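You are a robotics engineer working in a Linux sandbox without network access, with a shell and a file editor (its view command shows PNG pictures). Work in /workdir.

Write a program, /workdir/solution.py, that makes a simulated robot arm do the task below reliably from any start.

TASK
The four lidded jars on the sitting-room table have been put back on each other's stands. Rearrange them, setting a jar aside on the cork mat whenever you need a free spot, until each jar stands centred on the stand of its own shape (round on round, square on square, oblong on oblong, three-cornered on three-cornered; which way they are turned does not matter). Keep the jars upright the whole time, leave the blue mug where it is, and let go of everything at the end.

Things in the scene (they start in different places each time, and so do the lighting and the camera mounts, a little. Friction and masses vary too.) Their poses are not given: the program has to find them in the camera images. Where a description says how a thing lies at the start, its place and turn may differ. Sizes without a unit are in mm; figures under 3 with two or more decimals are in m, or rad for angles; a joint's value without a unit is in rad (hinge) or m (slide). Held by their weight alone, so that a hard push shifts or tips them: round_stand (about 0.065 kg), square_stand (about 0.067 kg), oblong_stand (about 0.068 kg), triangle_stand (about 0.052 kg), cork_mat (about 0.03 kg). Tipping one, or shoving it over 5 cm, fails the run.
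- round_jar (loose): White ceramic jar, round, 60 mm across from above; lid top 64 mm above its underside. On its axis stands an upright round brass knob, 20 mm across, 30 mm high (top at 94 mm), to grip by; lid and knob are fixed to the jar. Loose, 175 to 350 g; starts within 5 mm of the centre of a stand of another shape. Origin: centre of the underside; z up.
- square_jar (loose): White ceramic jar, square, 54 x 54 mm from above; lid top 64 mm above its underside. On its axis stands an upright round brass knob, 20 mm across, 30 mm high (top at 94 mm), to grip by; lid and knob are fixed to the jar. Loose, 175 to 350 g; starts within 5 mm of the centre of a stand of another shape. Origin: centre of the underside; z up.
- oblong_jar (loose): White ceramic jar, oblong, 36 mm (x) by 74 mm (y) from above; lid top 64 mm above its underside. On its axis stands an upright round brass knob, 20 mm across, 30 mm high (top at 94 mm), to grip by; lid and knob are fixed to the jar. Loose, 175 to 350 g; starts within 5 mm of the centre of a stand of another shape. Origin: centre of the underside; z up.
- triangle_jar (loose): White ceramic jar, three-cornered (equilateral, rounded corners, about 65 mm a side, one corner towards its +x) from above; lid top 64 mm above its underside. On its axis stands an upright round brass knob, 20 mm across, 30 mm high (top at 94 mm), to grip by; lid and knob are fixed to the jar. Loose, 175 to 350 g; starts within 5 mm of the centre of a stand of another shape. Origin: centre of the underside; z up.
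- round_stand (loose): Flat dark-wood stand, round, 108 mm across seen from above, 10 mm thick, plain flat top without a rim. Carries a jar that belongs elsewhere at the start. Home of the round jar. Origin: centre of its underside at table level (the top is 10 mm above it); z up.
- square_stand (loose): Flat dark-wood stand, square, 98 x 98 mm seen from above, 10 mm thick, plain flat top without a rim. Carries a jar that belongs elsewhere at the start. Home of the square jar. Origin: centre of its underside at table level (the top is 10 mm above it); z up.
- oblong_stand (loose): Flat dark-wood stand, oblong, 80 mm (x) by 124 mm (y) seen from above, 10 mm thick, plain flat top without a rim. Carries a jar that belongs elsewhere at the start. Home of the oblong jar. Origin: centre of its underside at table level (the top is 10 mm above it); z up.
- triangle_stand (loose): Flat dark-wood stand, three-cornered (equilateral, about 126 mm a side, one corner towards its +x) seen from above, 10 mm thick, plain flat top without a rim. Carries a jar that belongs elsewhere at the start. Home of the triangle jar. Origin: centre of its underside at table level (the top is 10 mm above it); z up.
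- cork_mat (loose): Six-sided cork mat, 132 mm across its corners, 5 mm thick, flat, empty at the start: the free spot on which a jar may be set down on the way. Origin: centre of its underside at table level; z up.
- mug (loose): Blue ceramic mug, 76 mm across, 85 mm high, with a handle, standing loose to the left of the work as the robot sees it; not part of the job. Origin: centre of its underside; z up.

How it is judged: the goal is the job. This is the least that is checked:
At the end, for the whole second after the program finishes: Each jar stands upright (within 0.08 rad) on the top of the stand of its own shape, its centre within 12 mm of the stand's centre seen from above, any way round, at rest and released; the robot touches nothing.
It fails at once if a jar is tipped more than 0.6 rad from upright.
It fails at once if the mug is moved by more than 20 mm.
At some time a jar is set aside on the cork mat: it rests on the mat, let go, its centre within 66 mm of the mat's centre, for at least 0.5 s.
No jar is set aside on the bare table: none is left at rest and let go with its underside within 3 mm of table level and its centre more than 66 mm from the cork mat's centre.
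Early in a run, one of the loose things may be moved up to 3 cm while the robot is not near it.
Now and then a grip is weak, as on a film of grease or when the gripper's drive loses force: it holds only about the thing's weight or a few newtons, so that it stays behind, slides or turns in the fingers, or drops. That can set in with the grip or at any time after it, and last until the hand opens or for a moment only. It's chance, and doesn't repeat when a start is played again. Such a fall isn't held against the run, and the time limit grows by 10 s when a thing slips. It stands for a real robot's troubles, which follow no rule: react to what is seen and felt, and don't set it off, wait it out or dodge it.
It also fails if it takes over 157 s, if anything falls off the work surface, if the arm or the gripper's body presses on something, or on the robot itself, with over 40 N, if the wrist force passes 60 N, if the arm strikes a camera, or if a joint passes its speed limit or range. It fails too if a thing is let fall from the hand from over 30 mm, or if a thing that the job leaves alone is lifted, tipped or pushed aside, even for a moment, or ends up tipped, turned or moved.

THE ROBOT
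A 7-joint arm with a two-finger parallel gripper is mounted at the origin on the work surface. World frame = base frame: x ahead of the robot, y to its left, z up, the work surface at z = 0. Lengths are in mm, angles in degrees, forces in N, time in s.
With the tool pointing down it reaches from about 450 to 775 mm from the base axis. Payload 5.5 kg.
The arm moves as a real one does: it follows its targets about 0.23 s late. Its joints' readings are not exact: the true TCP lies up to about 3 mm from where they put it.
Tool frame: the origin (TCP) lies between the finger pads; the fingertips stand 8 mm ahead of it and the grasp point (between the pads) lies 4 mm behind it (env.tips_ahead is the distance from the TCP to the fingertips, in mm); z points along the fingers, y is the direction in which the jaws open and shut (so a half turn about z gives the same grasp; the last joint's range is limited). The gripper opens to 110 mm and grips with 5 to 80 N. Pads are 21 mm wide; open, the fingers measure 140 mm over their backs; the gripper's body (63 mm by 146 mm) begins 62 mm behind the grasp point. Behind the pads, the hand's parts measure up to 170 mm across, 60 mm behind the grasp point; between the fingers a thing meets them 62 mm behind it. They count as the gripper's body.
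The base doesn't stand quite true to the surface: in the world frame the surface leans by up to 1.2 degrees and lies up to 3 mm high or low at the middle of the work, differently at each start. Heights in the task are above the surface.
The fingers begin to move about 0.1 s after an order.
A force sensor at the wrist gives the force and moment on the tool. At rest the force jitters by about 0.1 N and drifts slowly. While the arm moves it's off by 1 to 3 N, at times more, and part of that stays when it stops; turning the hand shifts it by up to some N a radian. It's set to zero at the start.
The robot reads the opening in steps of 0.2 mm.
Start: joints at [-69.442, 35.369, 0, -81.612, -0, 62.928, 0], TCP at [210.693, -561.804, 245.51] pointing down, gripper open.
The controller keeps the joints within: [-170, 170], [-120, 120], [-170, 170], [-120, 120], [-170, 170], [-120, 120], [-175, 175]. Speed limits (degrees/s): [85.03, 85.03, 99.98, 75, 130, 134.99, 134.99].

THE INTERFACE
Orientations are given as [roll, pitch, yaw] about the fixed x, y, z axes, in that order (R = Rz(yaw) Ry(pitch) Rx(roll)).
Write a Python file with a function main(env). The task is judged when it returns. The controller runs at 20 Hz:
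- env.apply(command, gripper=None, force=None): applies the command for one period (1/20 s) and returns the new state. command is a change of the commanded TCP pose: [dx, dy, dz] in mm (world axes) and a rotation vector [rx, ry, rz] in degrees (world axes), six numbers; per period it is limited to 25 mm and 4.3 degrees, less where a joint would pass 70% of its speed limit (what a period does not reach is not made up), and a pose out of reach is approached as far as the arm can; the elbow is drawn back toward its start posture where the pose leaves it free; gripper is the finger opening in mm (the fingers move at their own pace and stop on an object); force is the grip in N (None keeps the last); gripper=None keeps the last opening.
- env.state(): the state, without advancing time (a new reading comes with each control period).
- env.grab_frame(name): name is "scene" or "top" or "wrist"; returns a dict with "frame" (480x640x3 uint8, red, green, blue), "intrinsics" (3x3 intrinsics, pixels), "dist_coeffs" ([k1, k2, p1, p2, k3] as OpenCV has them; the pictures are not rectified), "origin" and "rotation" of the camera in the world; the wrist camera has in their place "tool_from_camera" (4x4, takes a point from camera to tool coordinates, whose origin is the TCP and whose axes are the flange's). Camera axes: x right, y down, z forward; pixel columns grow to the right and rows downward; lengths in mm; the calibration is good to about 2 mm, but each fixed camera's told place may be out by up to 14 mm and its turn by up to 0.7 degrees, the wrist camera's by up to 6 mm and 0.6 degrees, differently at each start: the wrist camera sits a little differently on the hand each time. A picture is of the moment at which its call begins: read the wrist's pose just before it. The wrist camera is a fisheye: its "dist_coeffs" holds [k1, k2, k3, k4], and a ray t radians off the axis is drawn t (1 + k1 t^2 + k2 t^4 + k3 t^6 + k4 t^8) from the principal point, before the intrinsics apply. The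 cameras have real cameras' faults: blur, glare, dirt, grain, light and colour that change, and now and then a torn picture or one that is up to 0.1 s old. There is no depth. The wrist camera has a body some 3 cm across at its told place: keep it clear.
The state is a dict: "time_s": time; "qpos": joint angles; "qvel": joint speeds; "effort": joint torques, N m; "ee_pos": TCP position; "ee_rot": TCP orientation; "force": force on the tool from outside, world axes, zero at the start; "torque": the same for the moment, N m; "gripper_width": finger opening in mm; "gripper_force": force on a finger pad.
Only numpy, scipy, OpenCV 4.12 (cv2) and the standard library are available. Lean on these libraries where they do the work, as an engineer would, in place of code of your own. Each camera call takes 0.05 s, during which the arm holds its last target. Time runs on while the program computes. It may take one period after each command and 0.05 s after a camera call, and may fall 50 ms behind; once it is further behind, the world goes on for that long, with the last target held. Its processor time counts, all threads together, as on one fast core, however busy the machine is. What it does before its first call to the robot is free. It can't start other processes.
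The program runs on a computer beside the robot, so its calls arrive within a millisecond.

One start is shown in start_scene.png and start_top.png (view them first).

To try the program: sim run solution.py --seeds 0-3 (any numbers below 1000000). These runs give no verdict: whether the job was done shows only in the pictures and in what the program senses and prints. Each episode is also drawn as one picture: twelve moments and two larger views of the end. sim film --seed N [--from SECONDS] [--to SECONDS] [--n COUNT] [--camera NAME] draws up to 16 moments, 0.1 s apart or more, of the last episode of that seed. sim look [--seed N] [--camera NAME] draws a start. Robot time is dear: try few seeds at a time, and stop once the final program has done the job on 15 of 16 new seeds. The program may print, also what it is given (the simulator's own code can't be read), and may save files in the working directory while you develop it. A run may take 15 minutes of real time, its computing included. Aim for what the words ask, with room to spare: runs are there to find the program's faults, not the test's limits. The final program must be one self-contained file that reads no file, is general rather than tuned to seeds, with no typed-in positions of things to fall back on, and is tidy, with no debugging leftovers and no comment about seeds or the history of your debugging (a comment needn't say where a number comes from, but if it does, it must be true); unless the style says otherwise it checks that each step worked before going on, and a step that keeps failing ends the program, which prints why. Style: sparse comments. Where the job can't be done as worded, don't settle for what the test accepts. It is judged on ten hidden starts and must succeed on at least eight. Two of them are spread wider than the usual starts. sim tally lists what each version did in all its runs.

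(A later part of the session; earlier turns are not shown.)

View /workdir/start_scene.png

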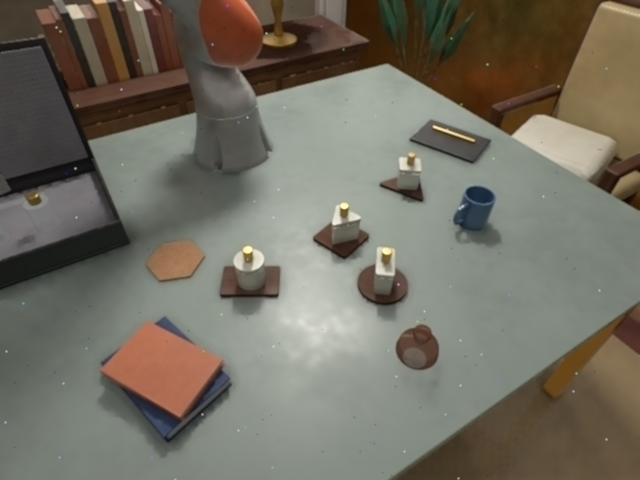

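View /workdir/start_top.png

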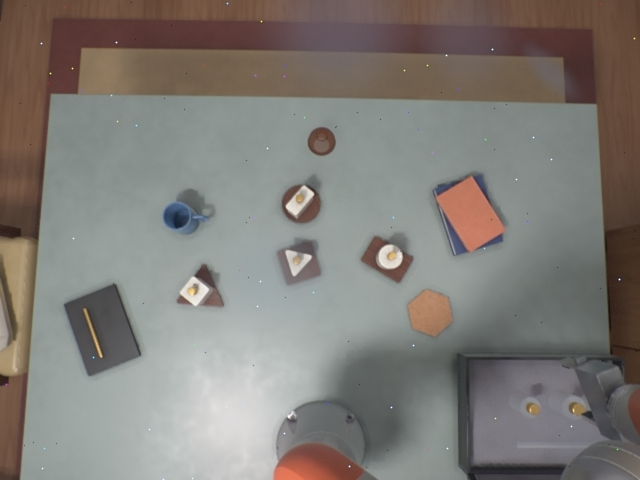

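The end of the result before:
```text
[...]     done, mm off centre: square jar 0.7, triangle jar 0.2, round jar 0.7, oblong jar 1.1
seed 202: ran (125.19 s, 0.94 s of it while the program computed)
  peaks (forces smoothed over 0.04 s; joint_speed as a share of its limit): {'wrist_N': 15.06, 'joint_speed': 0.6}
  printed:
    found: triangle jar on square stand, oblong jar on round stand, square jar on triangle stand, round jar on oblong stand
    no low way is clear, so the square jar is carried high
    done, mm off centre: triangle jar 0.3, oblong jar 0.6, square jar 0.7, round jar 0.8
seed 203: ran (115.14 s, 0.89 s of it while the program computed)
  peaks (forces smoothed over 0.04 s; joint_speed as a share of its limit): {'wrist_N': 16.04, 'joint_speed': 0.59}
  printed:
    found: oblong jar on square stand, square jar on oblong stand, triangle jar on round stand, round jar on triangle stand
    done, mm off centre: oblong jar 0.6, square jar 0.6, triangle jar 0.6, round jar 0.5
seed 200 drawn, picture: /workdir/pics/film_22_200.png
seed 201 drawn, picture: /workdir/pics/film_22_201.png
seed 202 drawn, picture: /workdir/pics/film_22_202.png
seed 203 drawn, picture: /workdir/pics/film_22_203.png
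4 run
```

```bash
cd /workdir; sim run solution.py --seeds 204-207 | tee final_c.txt | grep -v drawn
```

View /workdir/pics/film_22_202.png

```text
seed 204: ran (119.15 s, 1.0 s of it while the program computed)
  peaks (forces smoothed over 0.04 s; joint_speed as a share of its limit): {'wrist_N': 19.56, 'joint_speed': 0.6}
  printed:
    found: square jar on oblong stand, round jar on triangle stand, oblong jar on round stand, triangle jar on square stand
    round jar to round stand: it slipped out of the fingers
    round jar to round stand: the hand met something
    done, mm off centre: square jar 0.4, round jar 0.1, oblong jar 0.1, triangle jar 0.2
seed 205: ran (102.25 s, 0.95 s of it while the program computed)
  peaks (forces smoothed over 0.04 s; joint_speed as a share of its limit): {'wrist_N': 13.9, 'joint_speed': 0.58}
  printed:
    found: oblong jar on round stand, round jar on triangle stand, square jar on oblong stand, triangle jar on square stand
    done, mm off centre: oblong jar 1.0, round jar 0.4, square jar 0.5, triangle jar 0.2
seed 206: ran (119.64 s, 0.99 s of it while the program computed)
  peaks (forces smoothed over 0.04 s; joint_speed as a share of its limit): {'wrist_N': 12.27, 'joint_speed': 0.59}
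  printed:
    found: triangle jar on round stand, square jar on oblong stand, round jar on triangle stand, oblong jar on square stand
    done, mm off centre: triangle jar 0.5, square jar 1.2, round jar 0.3, oblong jar 0.5
seed 207: ran (109.73 s, 0.98 s of it while the program computed)
  peaks (forces smoothed over 0.04 s; joint_speed as a share of its limit): {'wrist_N': 19.53, 'joint_speed': 0.6}
  printed:
    found: oblong jar on round stand, triangle jar on square stand, round jar on triangle stand, square jar on oblong stand
    round jar to round stand: it slipped out of the fingers
    done, mm off centre: oblong jar 0.6, triangle jar 0.3, round jar 0.3, square jar 0.4
4 run
```

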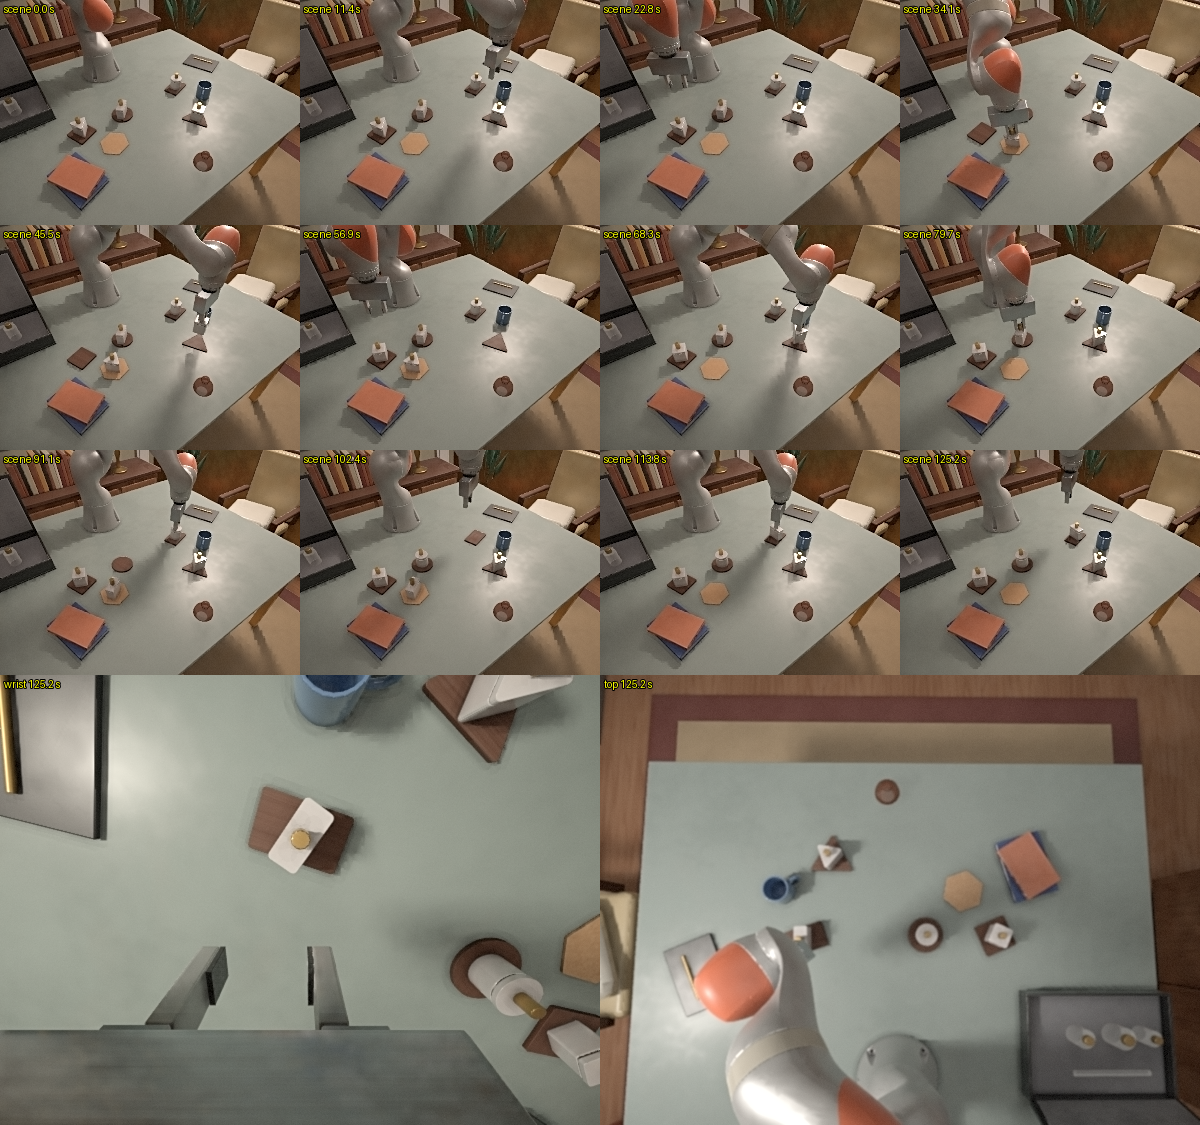

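```bash
cd /workdir; grep drawn final_c.txt; cp $(grep 'seed 204 drawn' final_c.txt | sed 's/.*picture: //') z.png
```

View /workdir/z.png

```text
seed 204 drawn, picture: /workdir/pics/film_26_204.png
seed 205 drawn, picture: /workdir/pics/film_26_205.png
seed 206 drawn, picture: /workdir/pics/film_26_206.png
seed 207 drawn, picture: /workdir/pics/film_26_207.png
```

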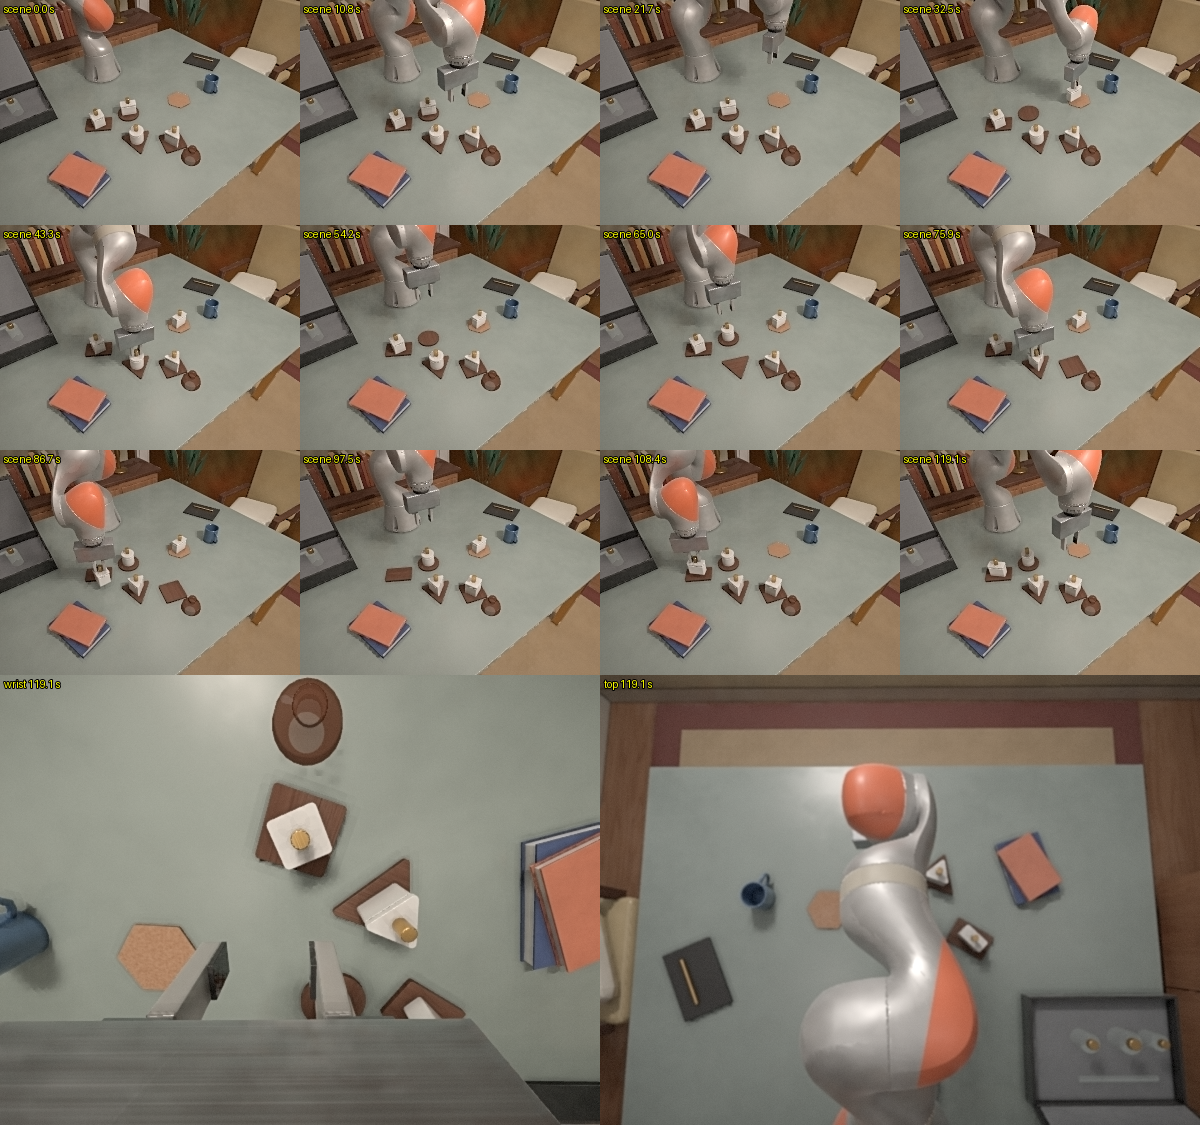

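```bash
cd /workdir; cp $(sim film --seed 204 --from 49.5 --to 52.5 --n 16 --camera wrist | sed 's/.*picture: //') z.png
```

View /workdir/z.png

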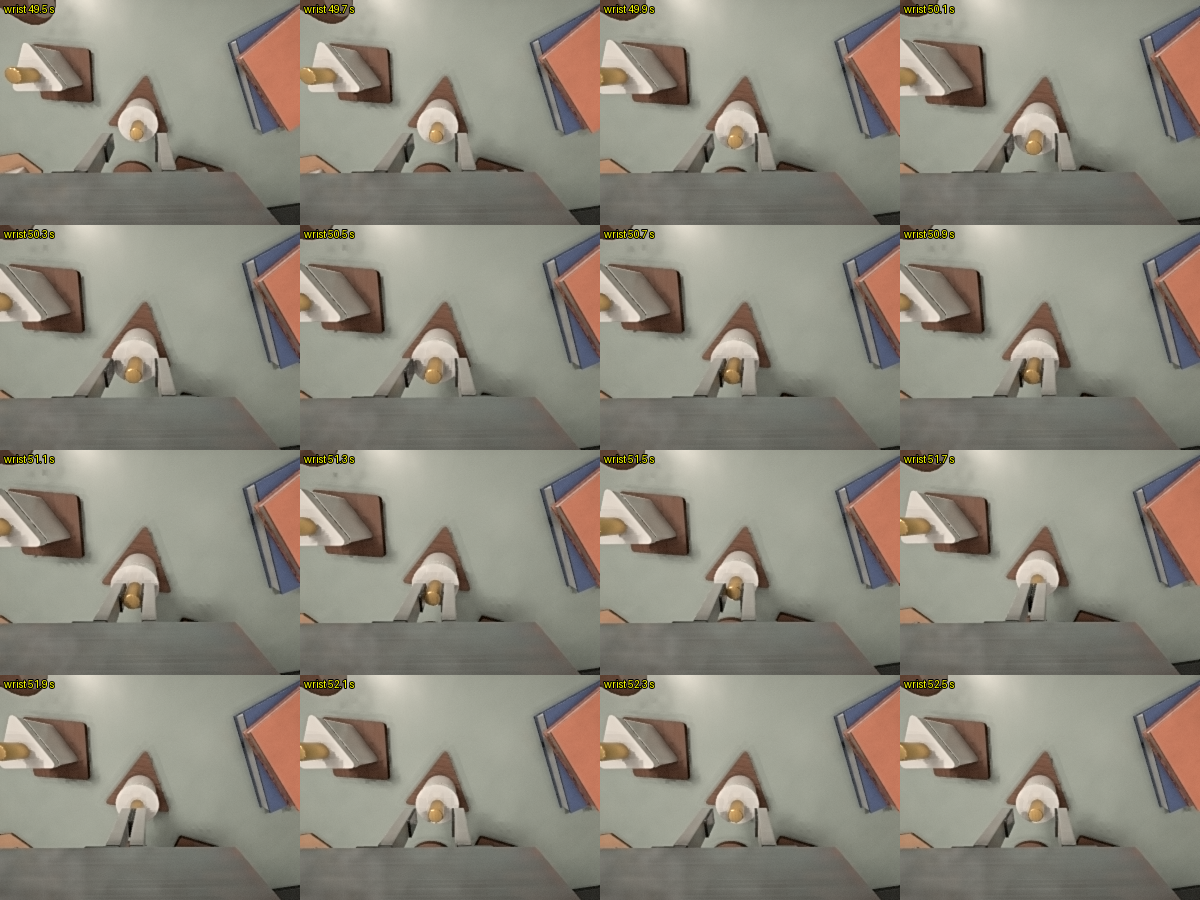

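```bash
cd /workdir; sim run solution.py --seeds 208-211 | tee final_d.txt | grep -v drawn
```

```text
seed 208: ran (121.68 s, 0.48 s of it while the program computed)
  peaks (forces smoothed over 0.04 s; joint_speed as a share of its limit): {'wrist_N': 11.4, 'joint_speed': 0.59}
  printed:
    found: square jar on oblong stand, oblong jar on square stand, triangle jar on round stand, round jar on triangle stand
    the square jar slid in the fingers on the way
    round jar to round stand: the hand met something
    done, mm off centre: square jar 0.5, oblong jar 0.5, triangle jar 0.4, round jar 0.2
seed 209: ran (104.13 s, 0.58 s of it while the program computed)
  peaks (forces smoothed over 0.04 s; joint_speed as a share of its limit): {'wrist_N': 13.49, 'joint_speed': 0.59}
  printed:
    found: triangle jar on square stand, oblong jar on round stand, square jar on oblong stand, round jar on triangle stand
    done, mm off centre: triangle jar 0.2, oblong jar 0.7, square jar 0.3, round jar 0.5
seed 210: ran (103.02 s, 0.57 s of it while the program computed)
  peaks (forces smoothed over 0.04 s; joint_speed as a share of its limit): {'wrist_N': 12.7, 'joint_speed': 0.58}
  printed:
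    found: oblong jar on square stand, triangle jar on round stand, square jar on triangle stand, round jar on oblong stand
    done, mm off centre: oblong jar 0.4, triangle jar 0.7, square jar 0.5, round jar 0.8
seed 211: ran (129.39 s, 0.54 s of it while the program computed)
  peaks (forces smoothed over 0.04 s; joint_speed as a share of its limit): {'wrist_N': 14.37, 'joint_speed': 0.59}
  printed:
    found: square jar on oblong stand, round jar on triangle stand, triangle jar on round stand, oblong jar on square stand
    round jar to round stand: it slipped out of the fingers
    done, mm off centre: square jar 0.9, round jar 0.4, triangle jar 0.5, oblong jar 0.9
4 run
```

```bash
cd /workdir; sim run solution.py --seeds 212-215 | tee final_e.txt | grep -v drawn; cp $(grep 'seed 208 drawn' final_d.txt | sed 's/.*picture: //') z.png
```

View /workdir/z.png

```text
seed 212: ran (128.59 s, 0.84 s of it while the program computed)
  peaks (forces smoothed over 0.04 s; joint_speed as a share of its limit): {'wrist_N': 15.92, 'joint_speed': 0.6}
  printed:
    found: triangle jar on round stand, oblong jar on square stand, square jar on oblong stand, round jar on triangle stand
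    triangle jar to triangle stand: it slipped out of the fingers
    done, mm off centre: triangle jar 0.9, oblong jar 0.7, square jar 0.7, round jar 0.6
seed 213: ran (136.52 s, 0.82 s of it while the program computed)
  peaks (forces smoothed over 0.04 s; joint_speed as a share of its limit): {'wrist_N': 13.46, 'joint_speed': 0.6}
  printed:
    found: triangle jar on square stand, round jar on oblong stand, square jar on triangle stand, oblong jar on round stand
    square jar to square stand: it slid in the fingers and was set back
    done, mm off centre: triangle jar 0.9, round jar 0.8, square jar 0.3, oblong jar 0.9
seed 214: ran (113.07 s, 0.87 s of it while the program computed)
  peaks (forces smoothed over 0.04 s; joint_speed as a share of its limit): {'wrist_N': 9.64, 'joint_speed': 0.59}
  printed:
    found: square jar on triangle stand, oblong jar on square stand, triangle jar on round stand, round jar on oblong stand
    square jar to square stand: the hand met something
    done, mm off centre: square jar 0.6, oblong jar 1.0, triangle jar 0.5, round jar 0.3
seed 215: ran (99.04 s, 1.34 s of it while the program computed)
  peaks (forces smoothed over 0.04 s; joint_speed as a share of its limit): {'wrist_N': 13.39, 'joint_speed': 0.6}
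  printed:
    found: oblong jar on square stand, square jar on triangle stand, triangle jar on round stand, round jar on oblong stand
    done, mm off centre: oblong jar 0.6, square jar 0.5, triangle jar 0.9, round jar 0.6
4 run
```

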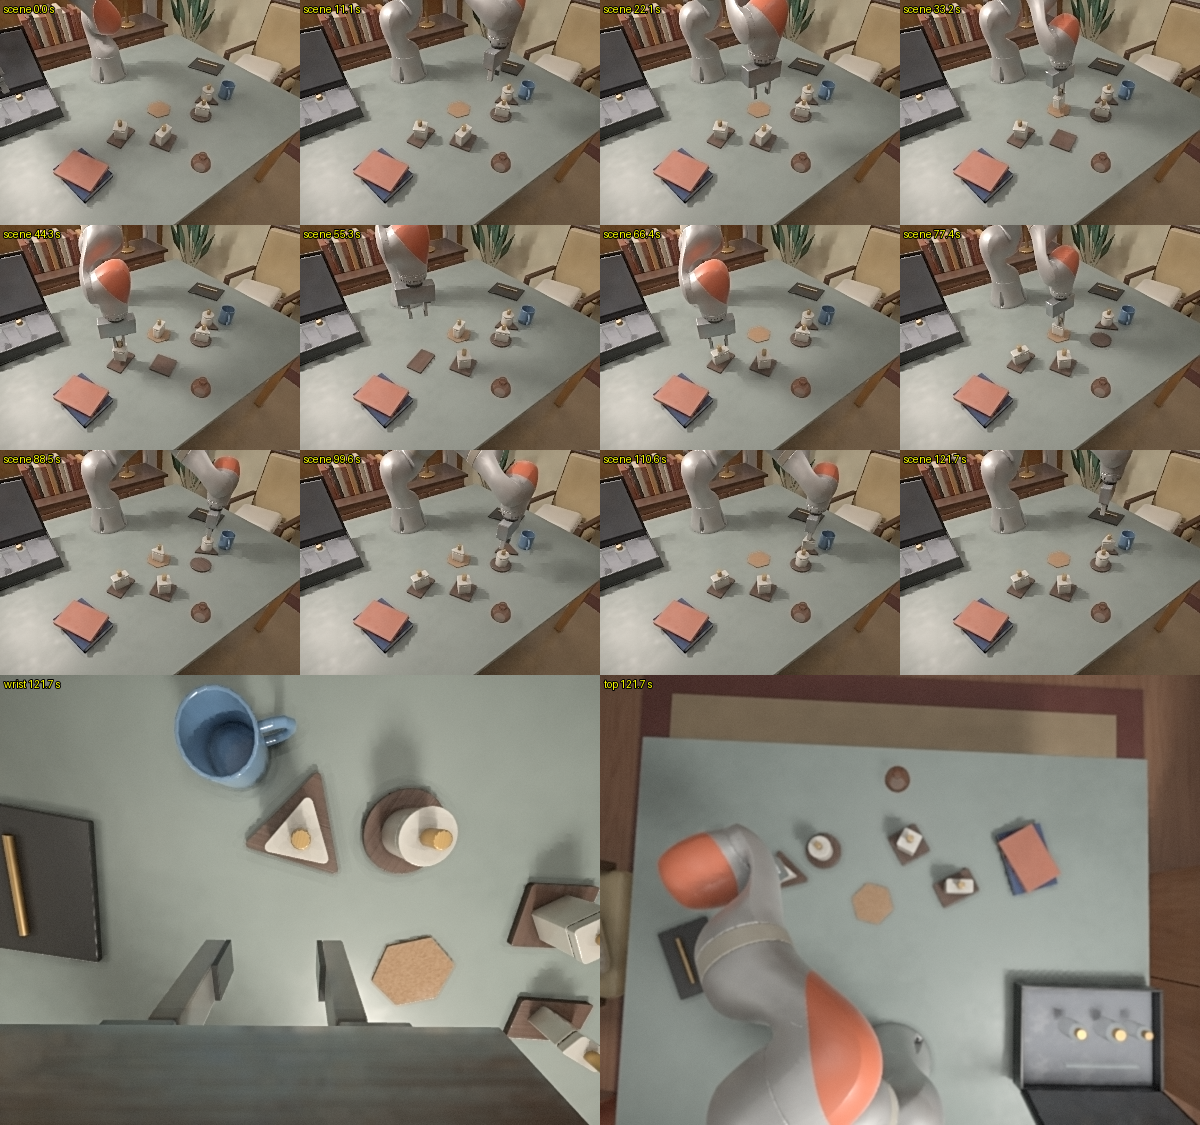

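```bash
cd /workdir; cp $(sim film --seed 208 --from 85 --to 89.5 --n 16 --camera wrist | sed 's/.*picture: //') z208.png; python3 - <<'E'
import cv2,numpy as np,glob
f=lambda s:cv2.imread(sorted(glob.glob(f'pics/film_*_{s}.png'))[-1])
for k in (0,1):
    ims=[]
    for s in range(200+8*k,208+8*k):
        i=f(s); t=np.hstack([i[675:1000,60:600],i[720:1045,700:1120]]); cv2.putText(t,str(s),(5,25),0,.8,(0,255,255),2); ims.append(t)
    cv2.imwrite(f'e{k}.png',np.vstack([np.hstack(ims[i*2:i*2+2]) for i in range(4)]))
cv2.imwrite('e2.png',np.vstack([np.hstack([f(a)[:675,:1200],f(b)[:675]]) for a,b in ((207,211),(212,214))]))
E
sim tally
```

View /workdir/z208.png

View /workdir/e0.png

View /workdir/e1.png

View /workdir/e2.png

```text
version 1, probe.py: 1 runs, on seeds 1; peak wrist force 0 N, highest fall 0 mm, largest shift of a thing to be left alone 0 mm
version 2, probe.py: 2 runs, on seeds 0,11; peak wrist force 2 N, highest fall 0 mm, largest shift of a thing to be left alone 0 mm
version 3, dev.py: 1 runs, on seeds 0; peak wrist force 35 N, highest fall 0 mm, largest shift of a thing to be left alone 0 mm
version 4, dev.py: 2 runs, on seeds 11-12; peak wrist force 40 N, highest fall 1 mm, largest shift of a thing to be left alone 76 mm
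version 5, dev.py: 4 runs, on seeds 1-4; peak wrist force 19 N, highest fall 0 mm, largest shift of a thing to be left alone 0 mm
version 6, dev.py: 2 runs, on seeds 5-6; peak wrist force 41 N, highest fall 6 mm, largest shift of a thing to be left alone 0 mm
version 7, dev.py: 2 runs, on seeds 5-6; peak wrist force 18 N, highest fall 3 mm, largest shift of a thing to be left alone 9 mm
version 8, solution.py: 4 runs, on seeds 100-103; peak wrist force 17 N, highest fall 0 mm, largest shift of a thing to be left alone 0 mm
version 9, solution.py as it stands: 16 runs, on seeds 200-215; peak wrist force 21 N, highest fall 0 mm, largest shift of a thing to be left alone 0 mm
```

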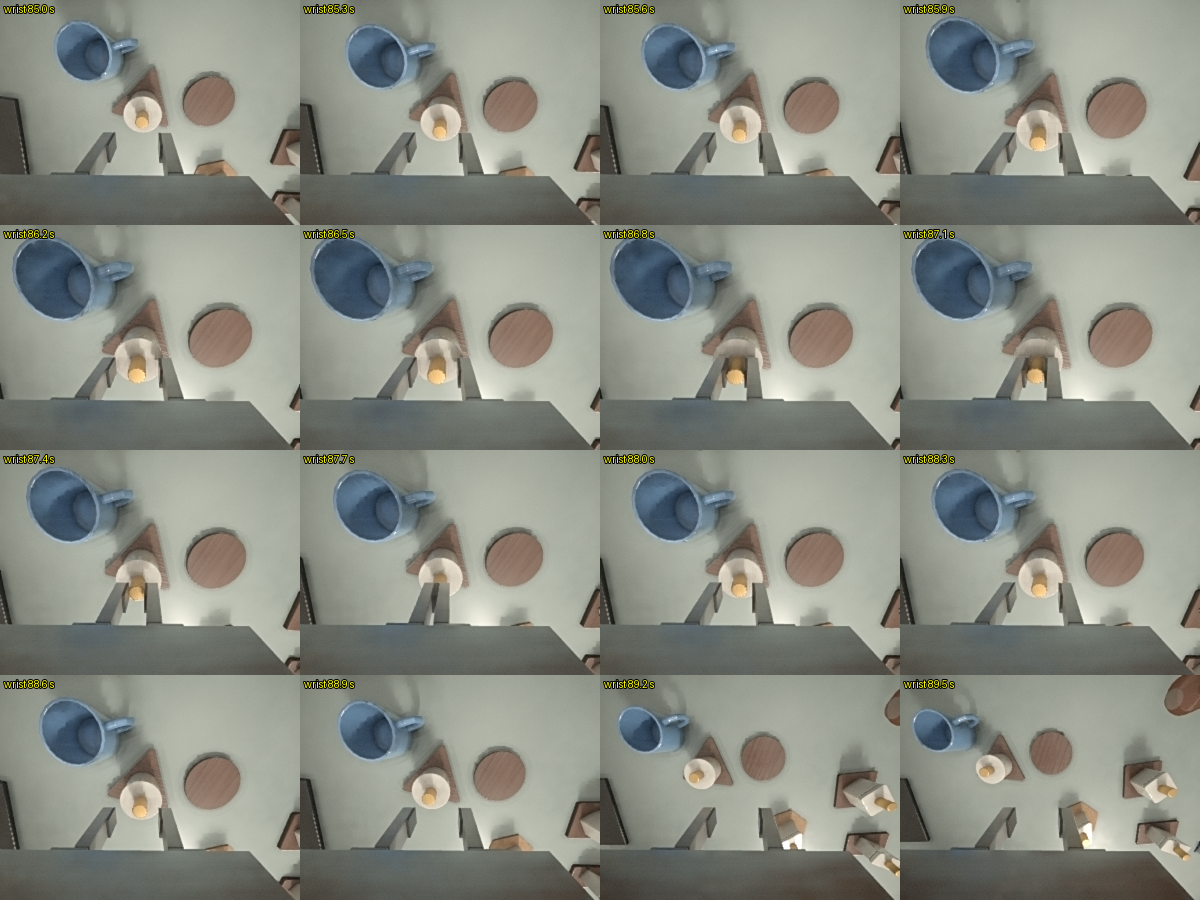

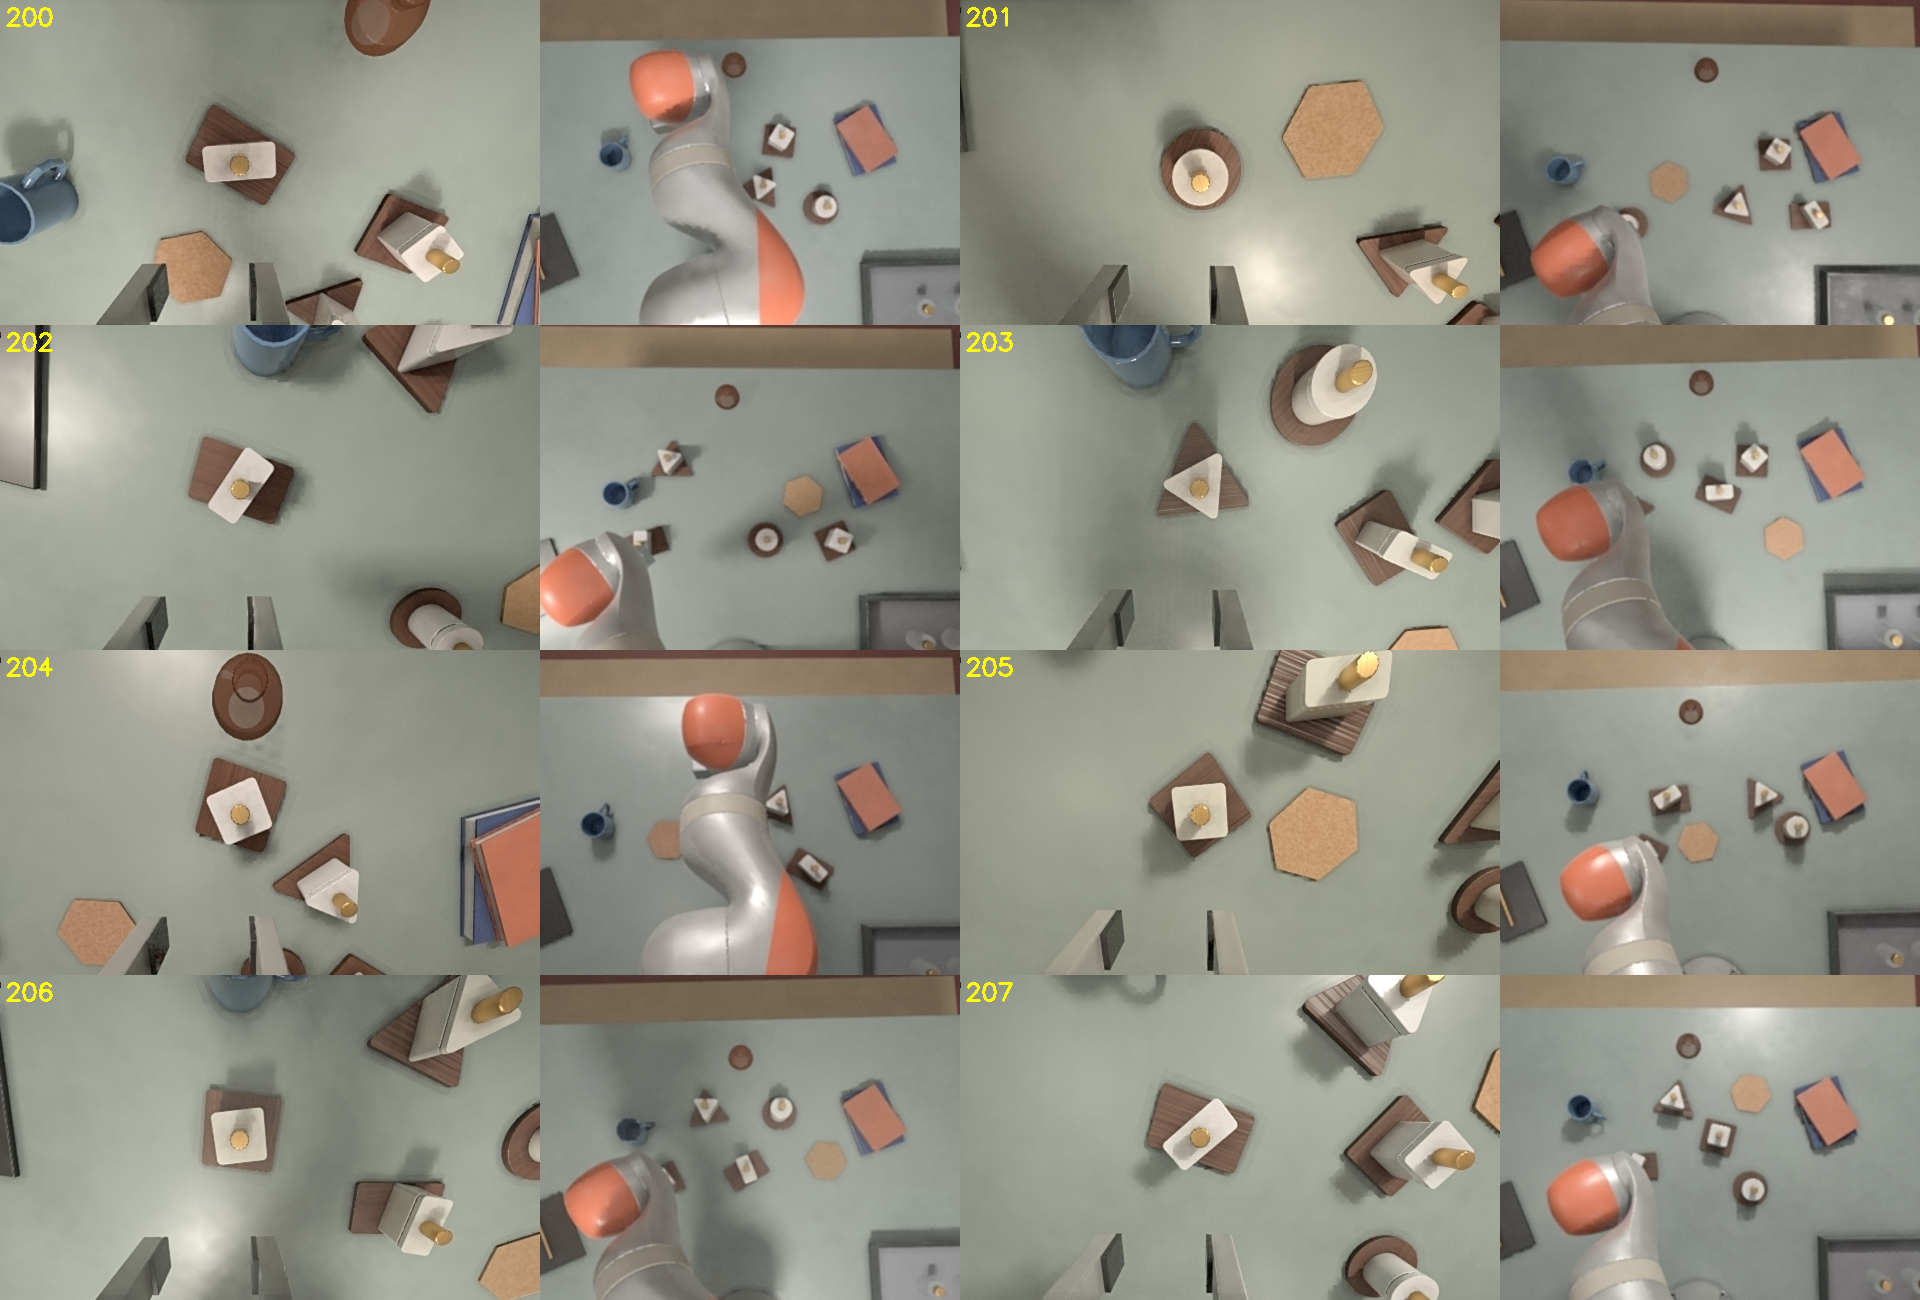

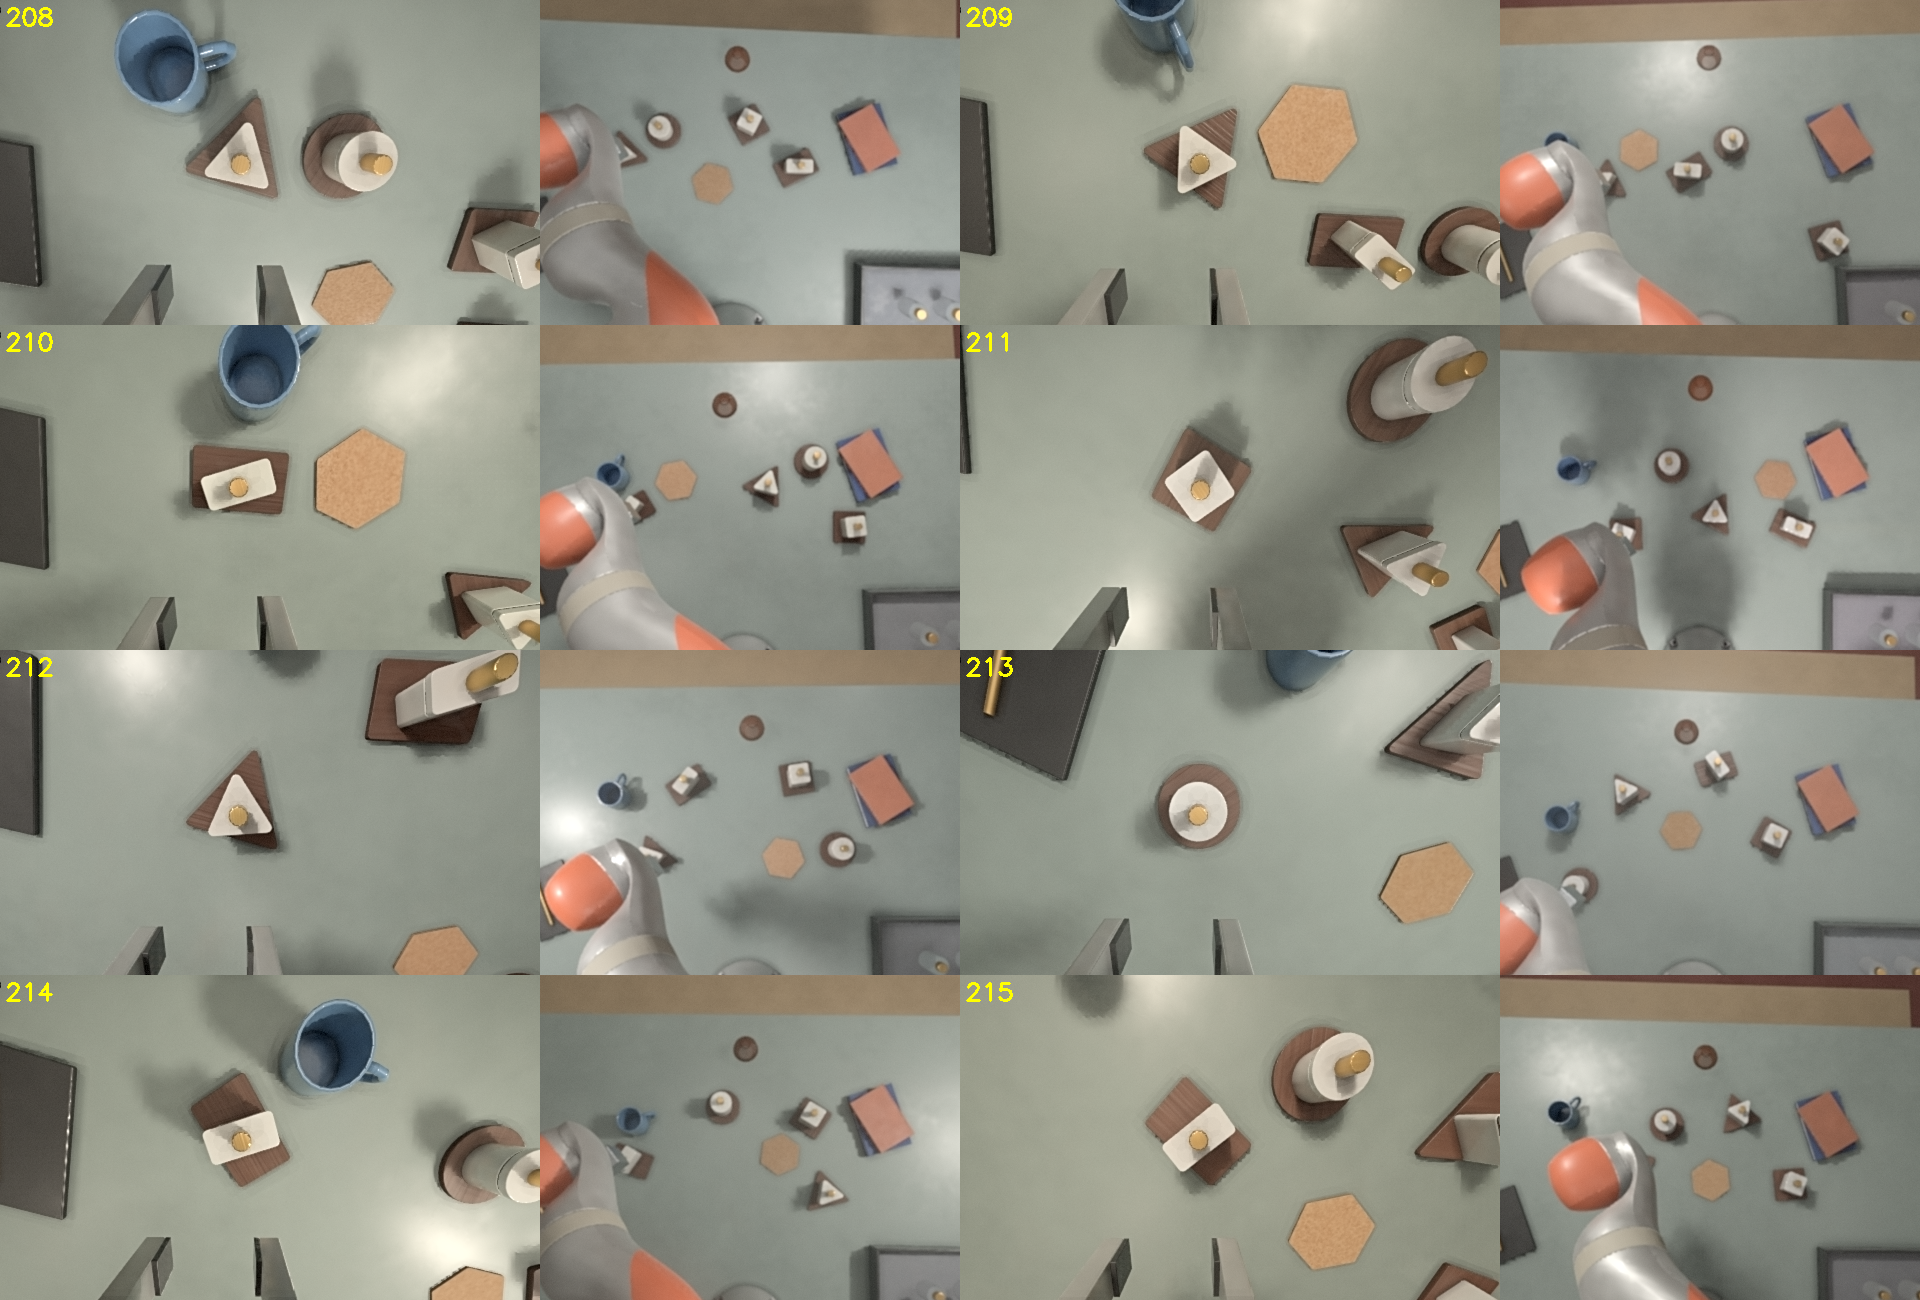

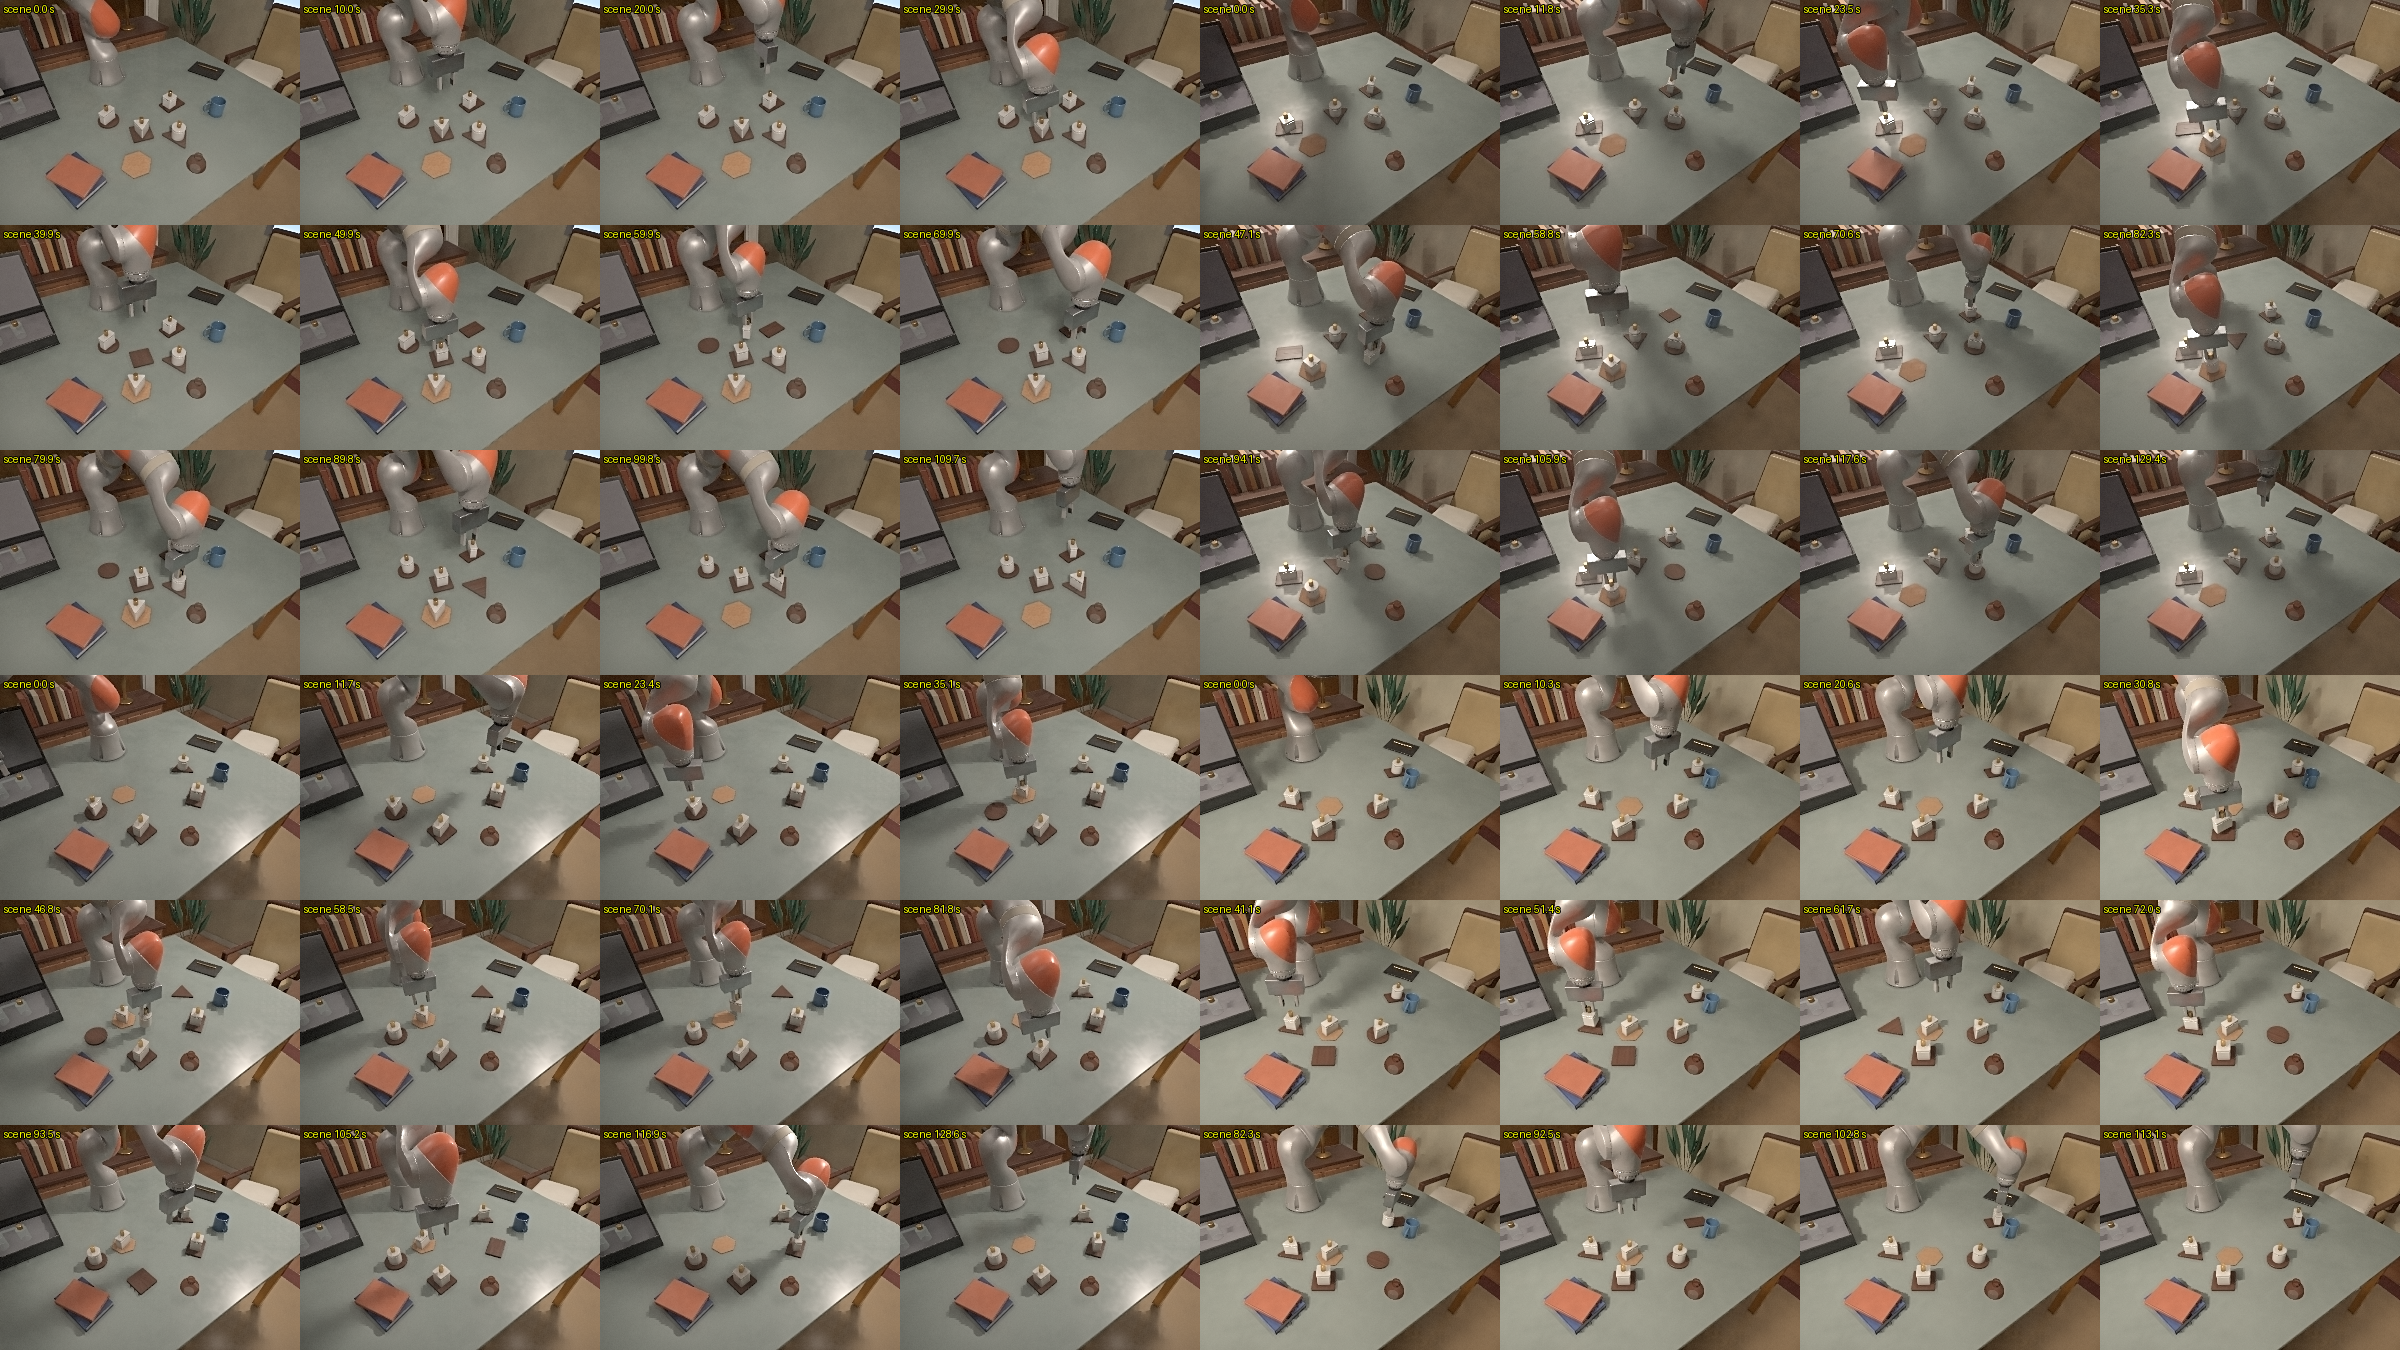

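```bash
cd /workdir; cp $(sim film --seed 214 --from 42 --to 46.5 --n 16 --camera wrist | sed 's/.*picture: //') pics/check_214.png; md5sum solution.py; grep -n -i -E 'DBG|seed|open\(|pickle' solution.py; wc -l solution.py; rm -rf data tops __pycache__ t?.py tr.py fr.py rect.py vis.py probe.py dev.py wrap.py inject.py debug_version.py z*.png e?.png m?.png w*.png final_?.txt; ls
```

View /workdir/pics/check_214.png

```text
4da49cd968decf902f9889fd7efd89ac  solution.py
830 solution.py
pics
solution.py
start_scene.png
start_top.png
```

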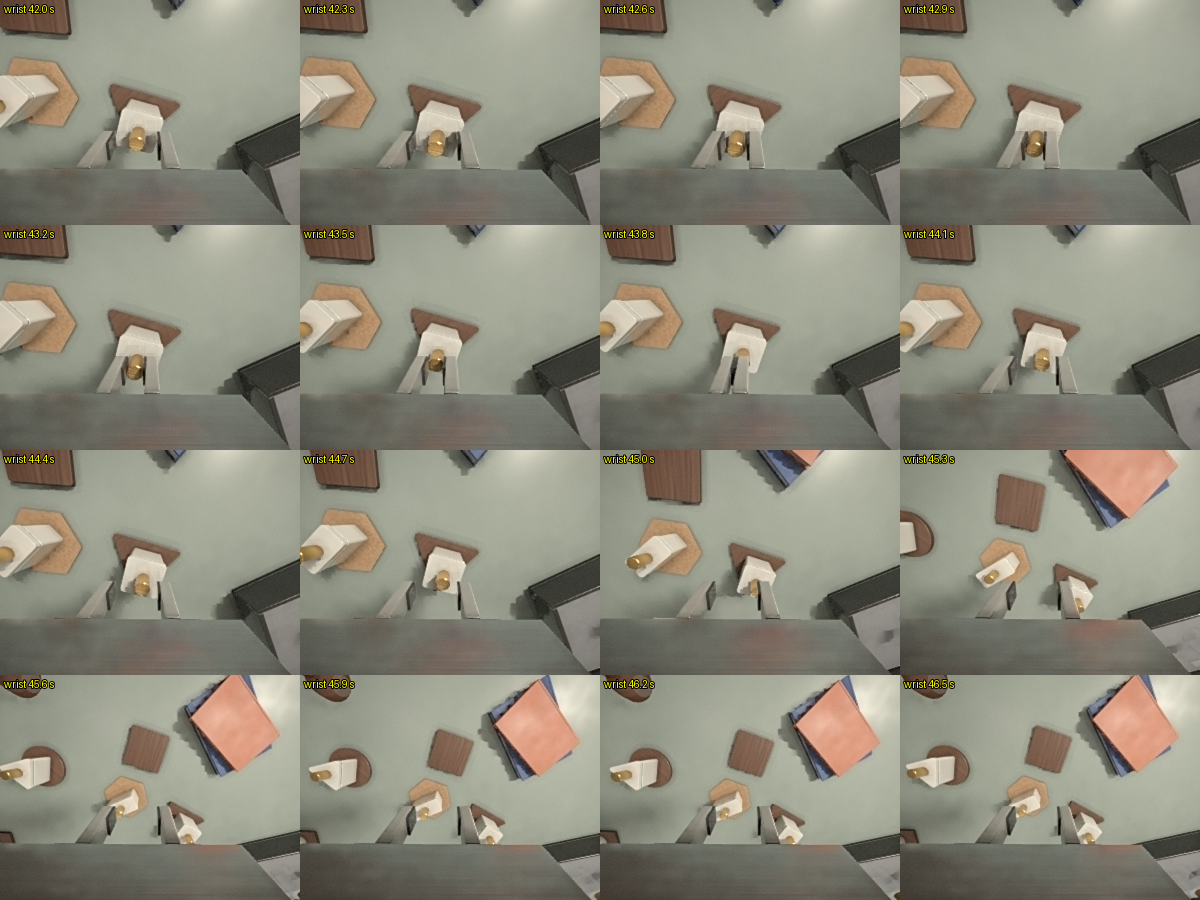

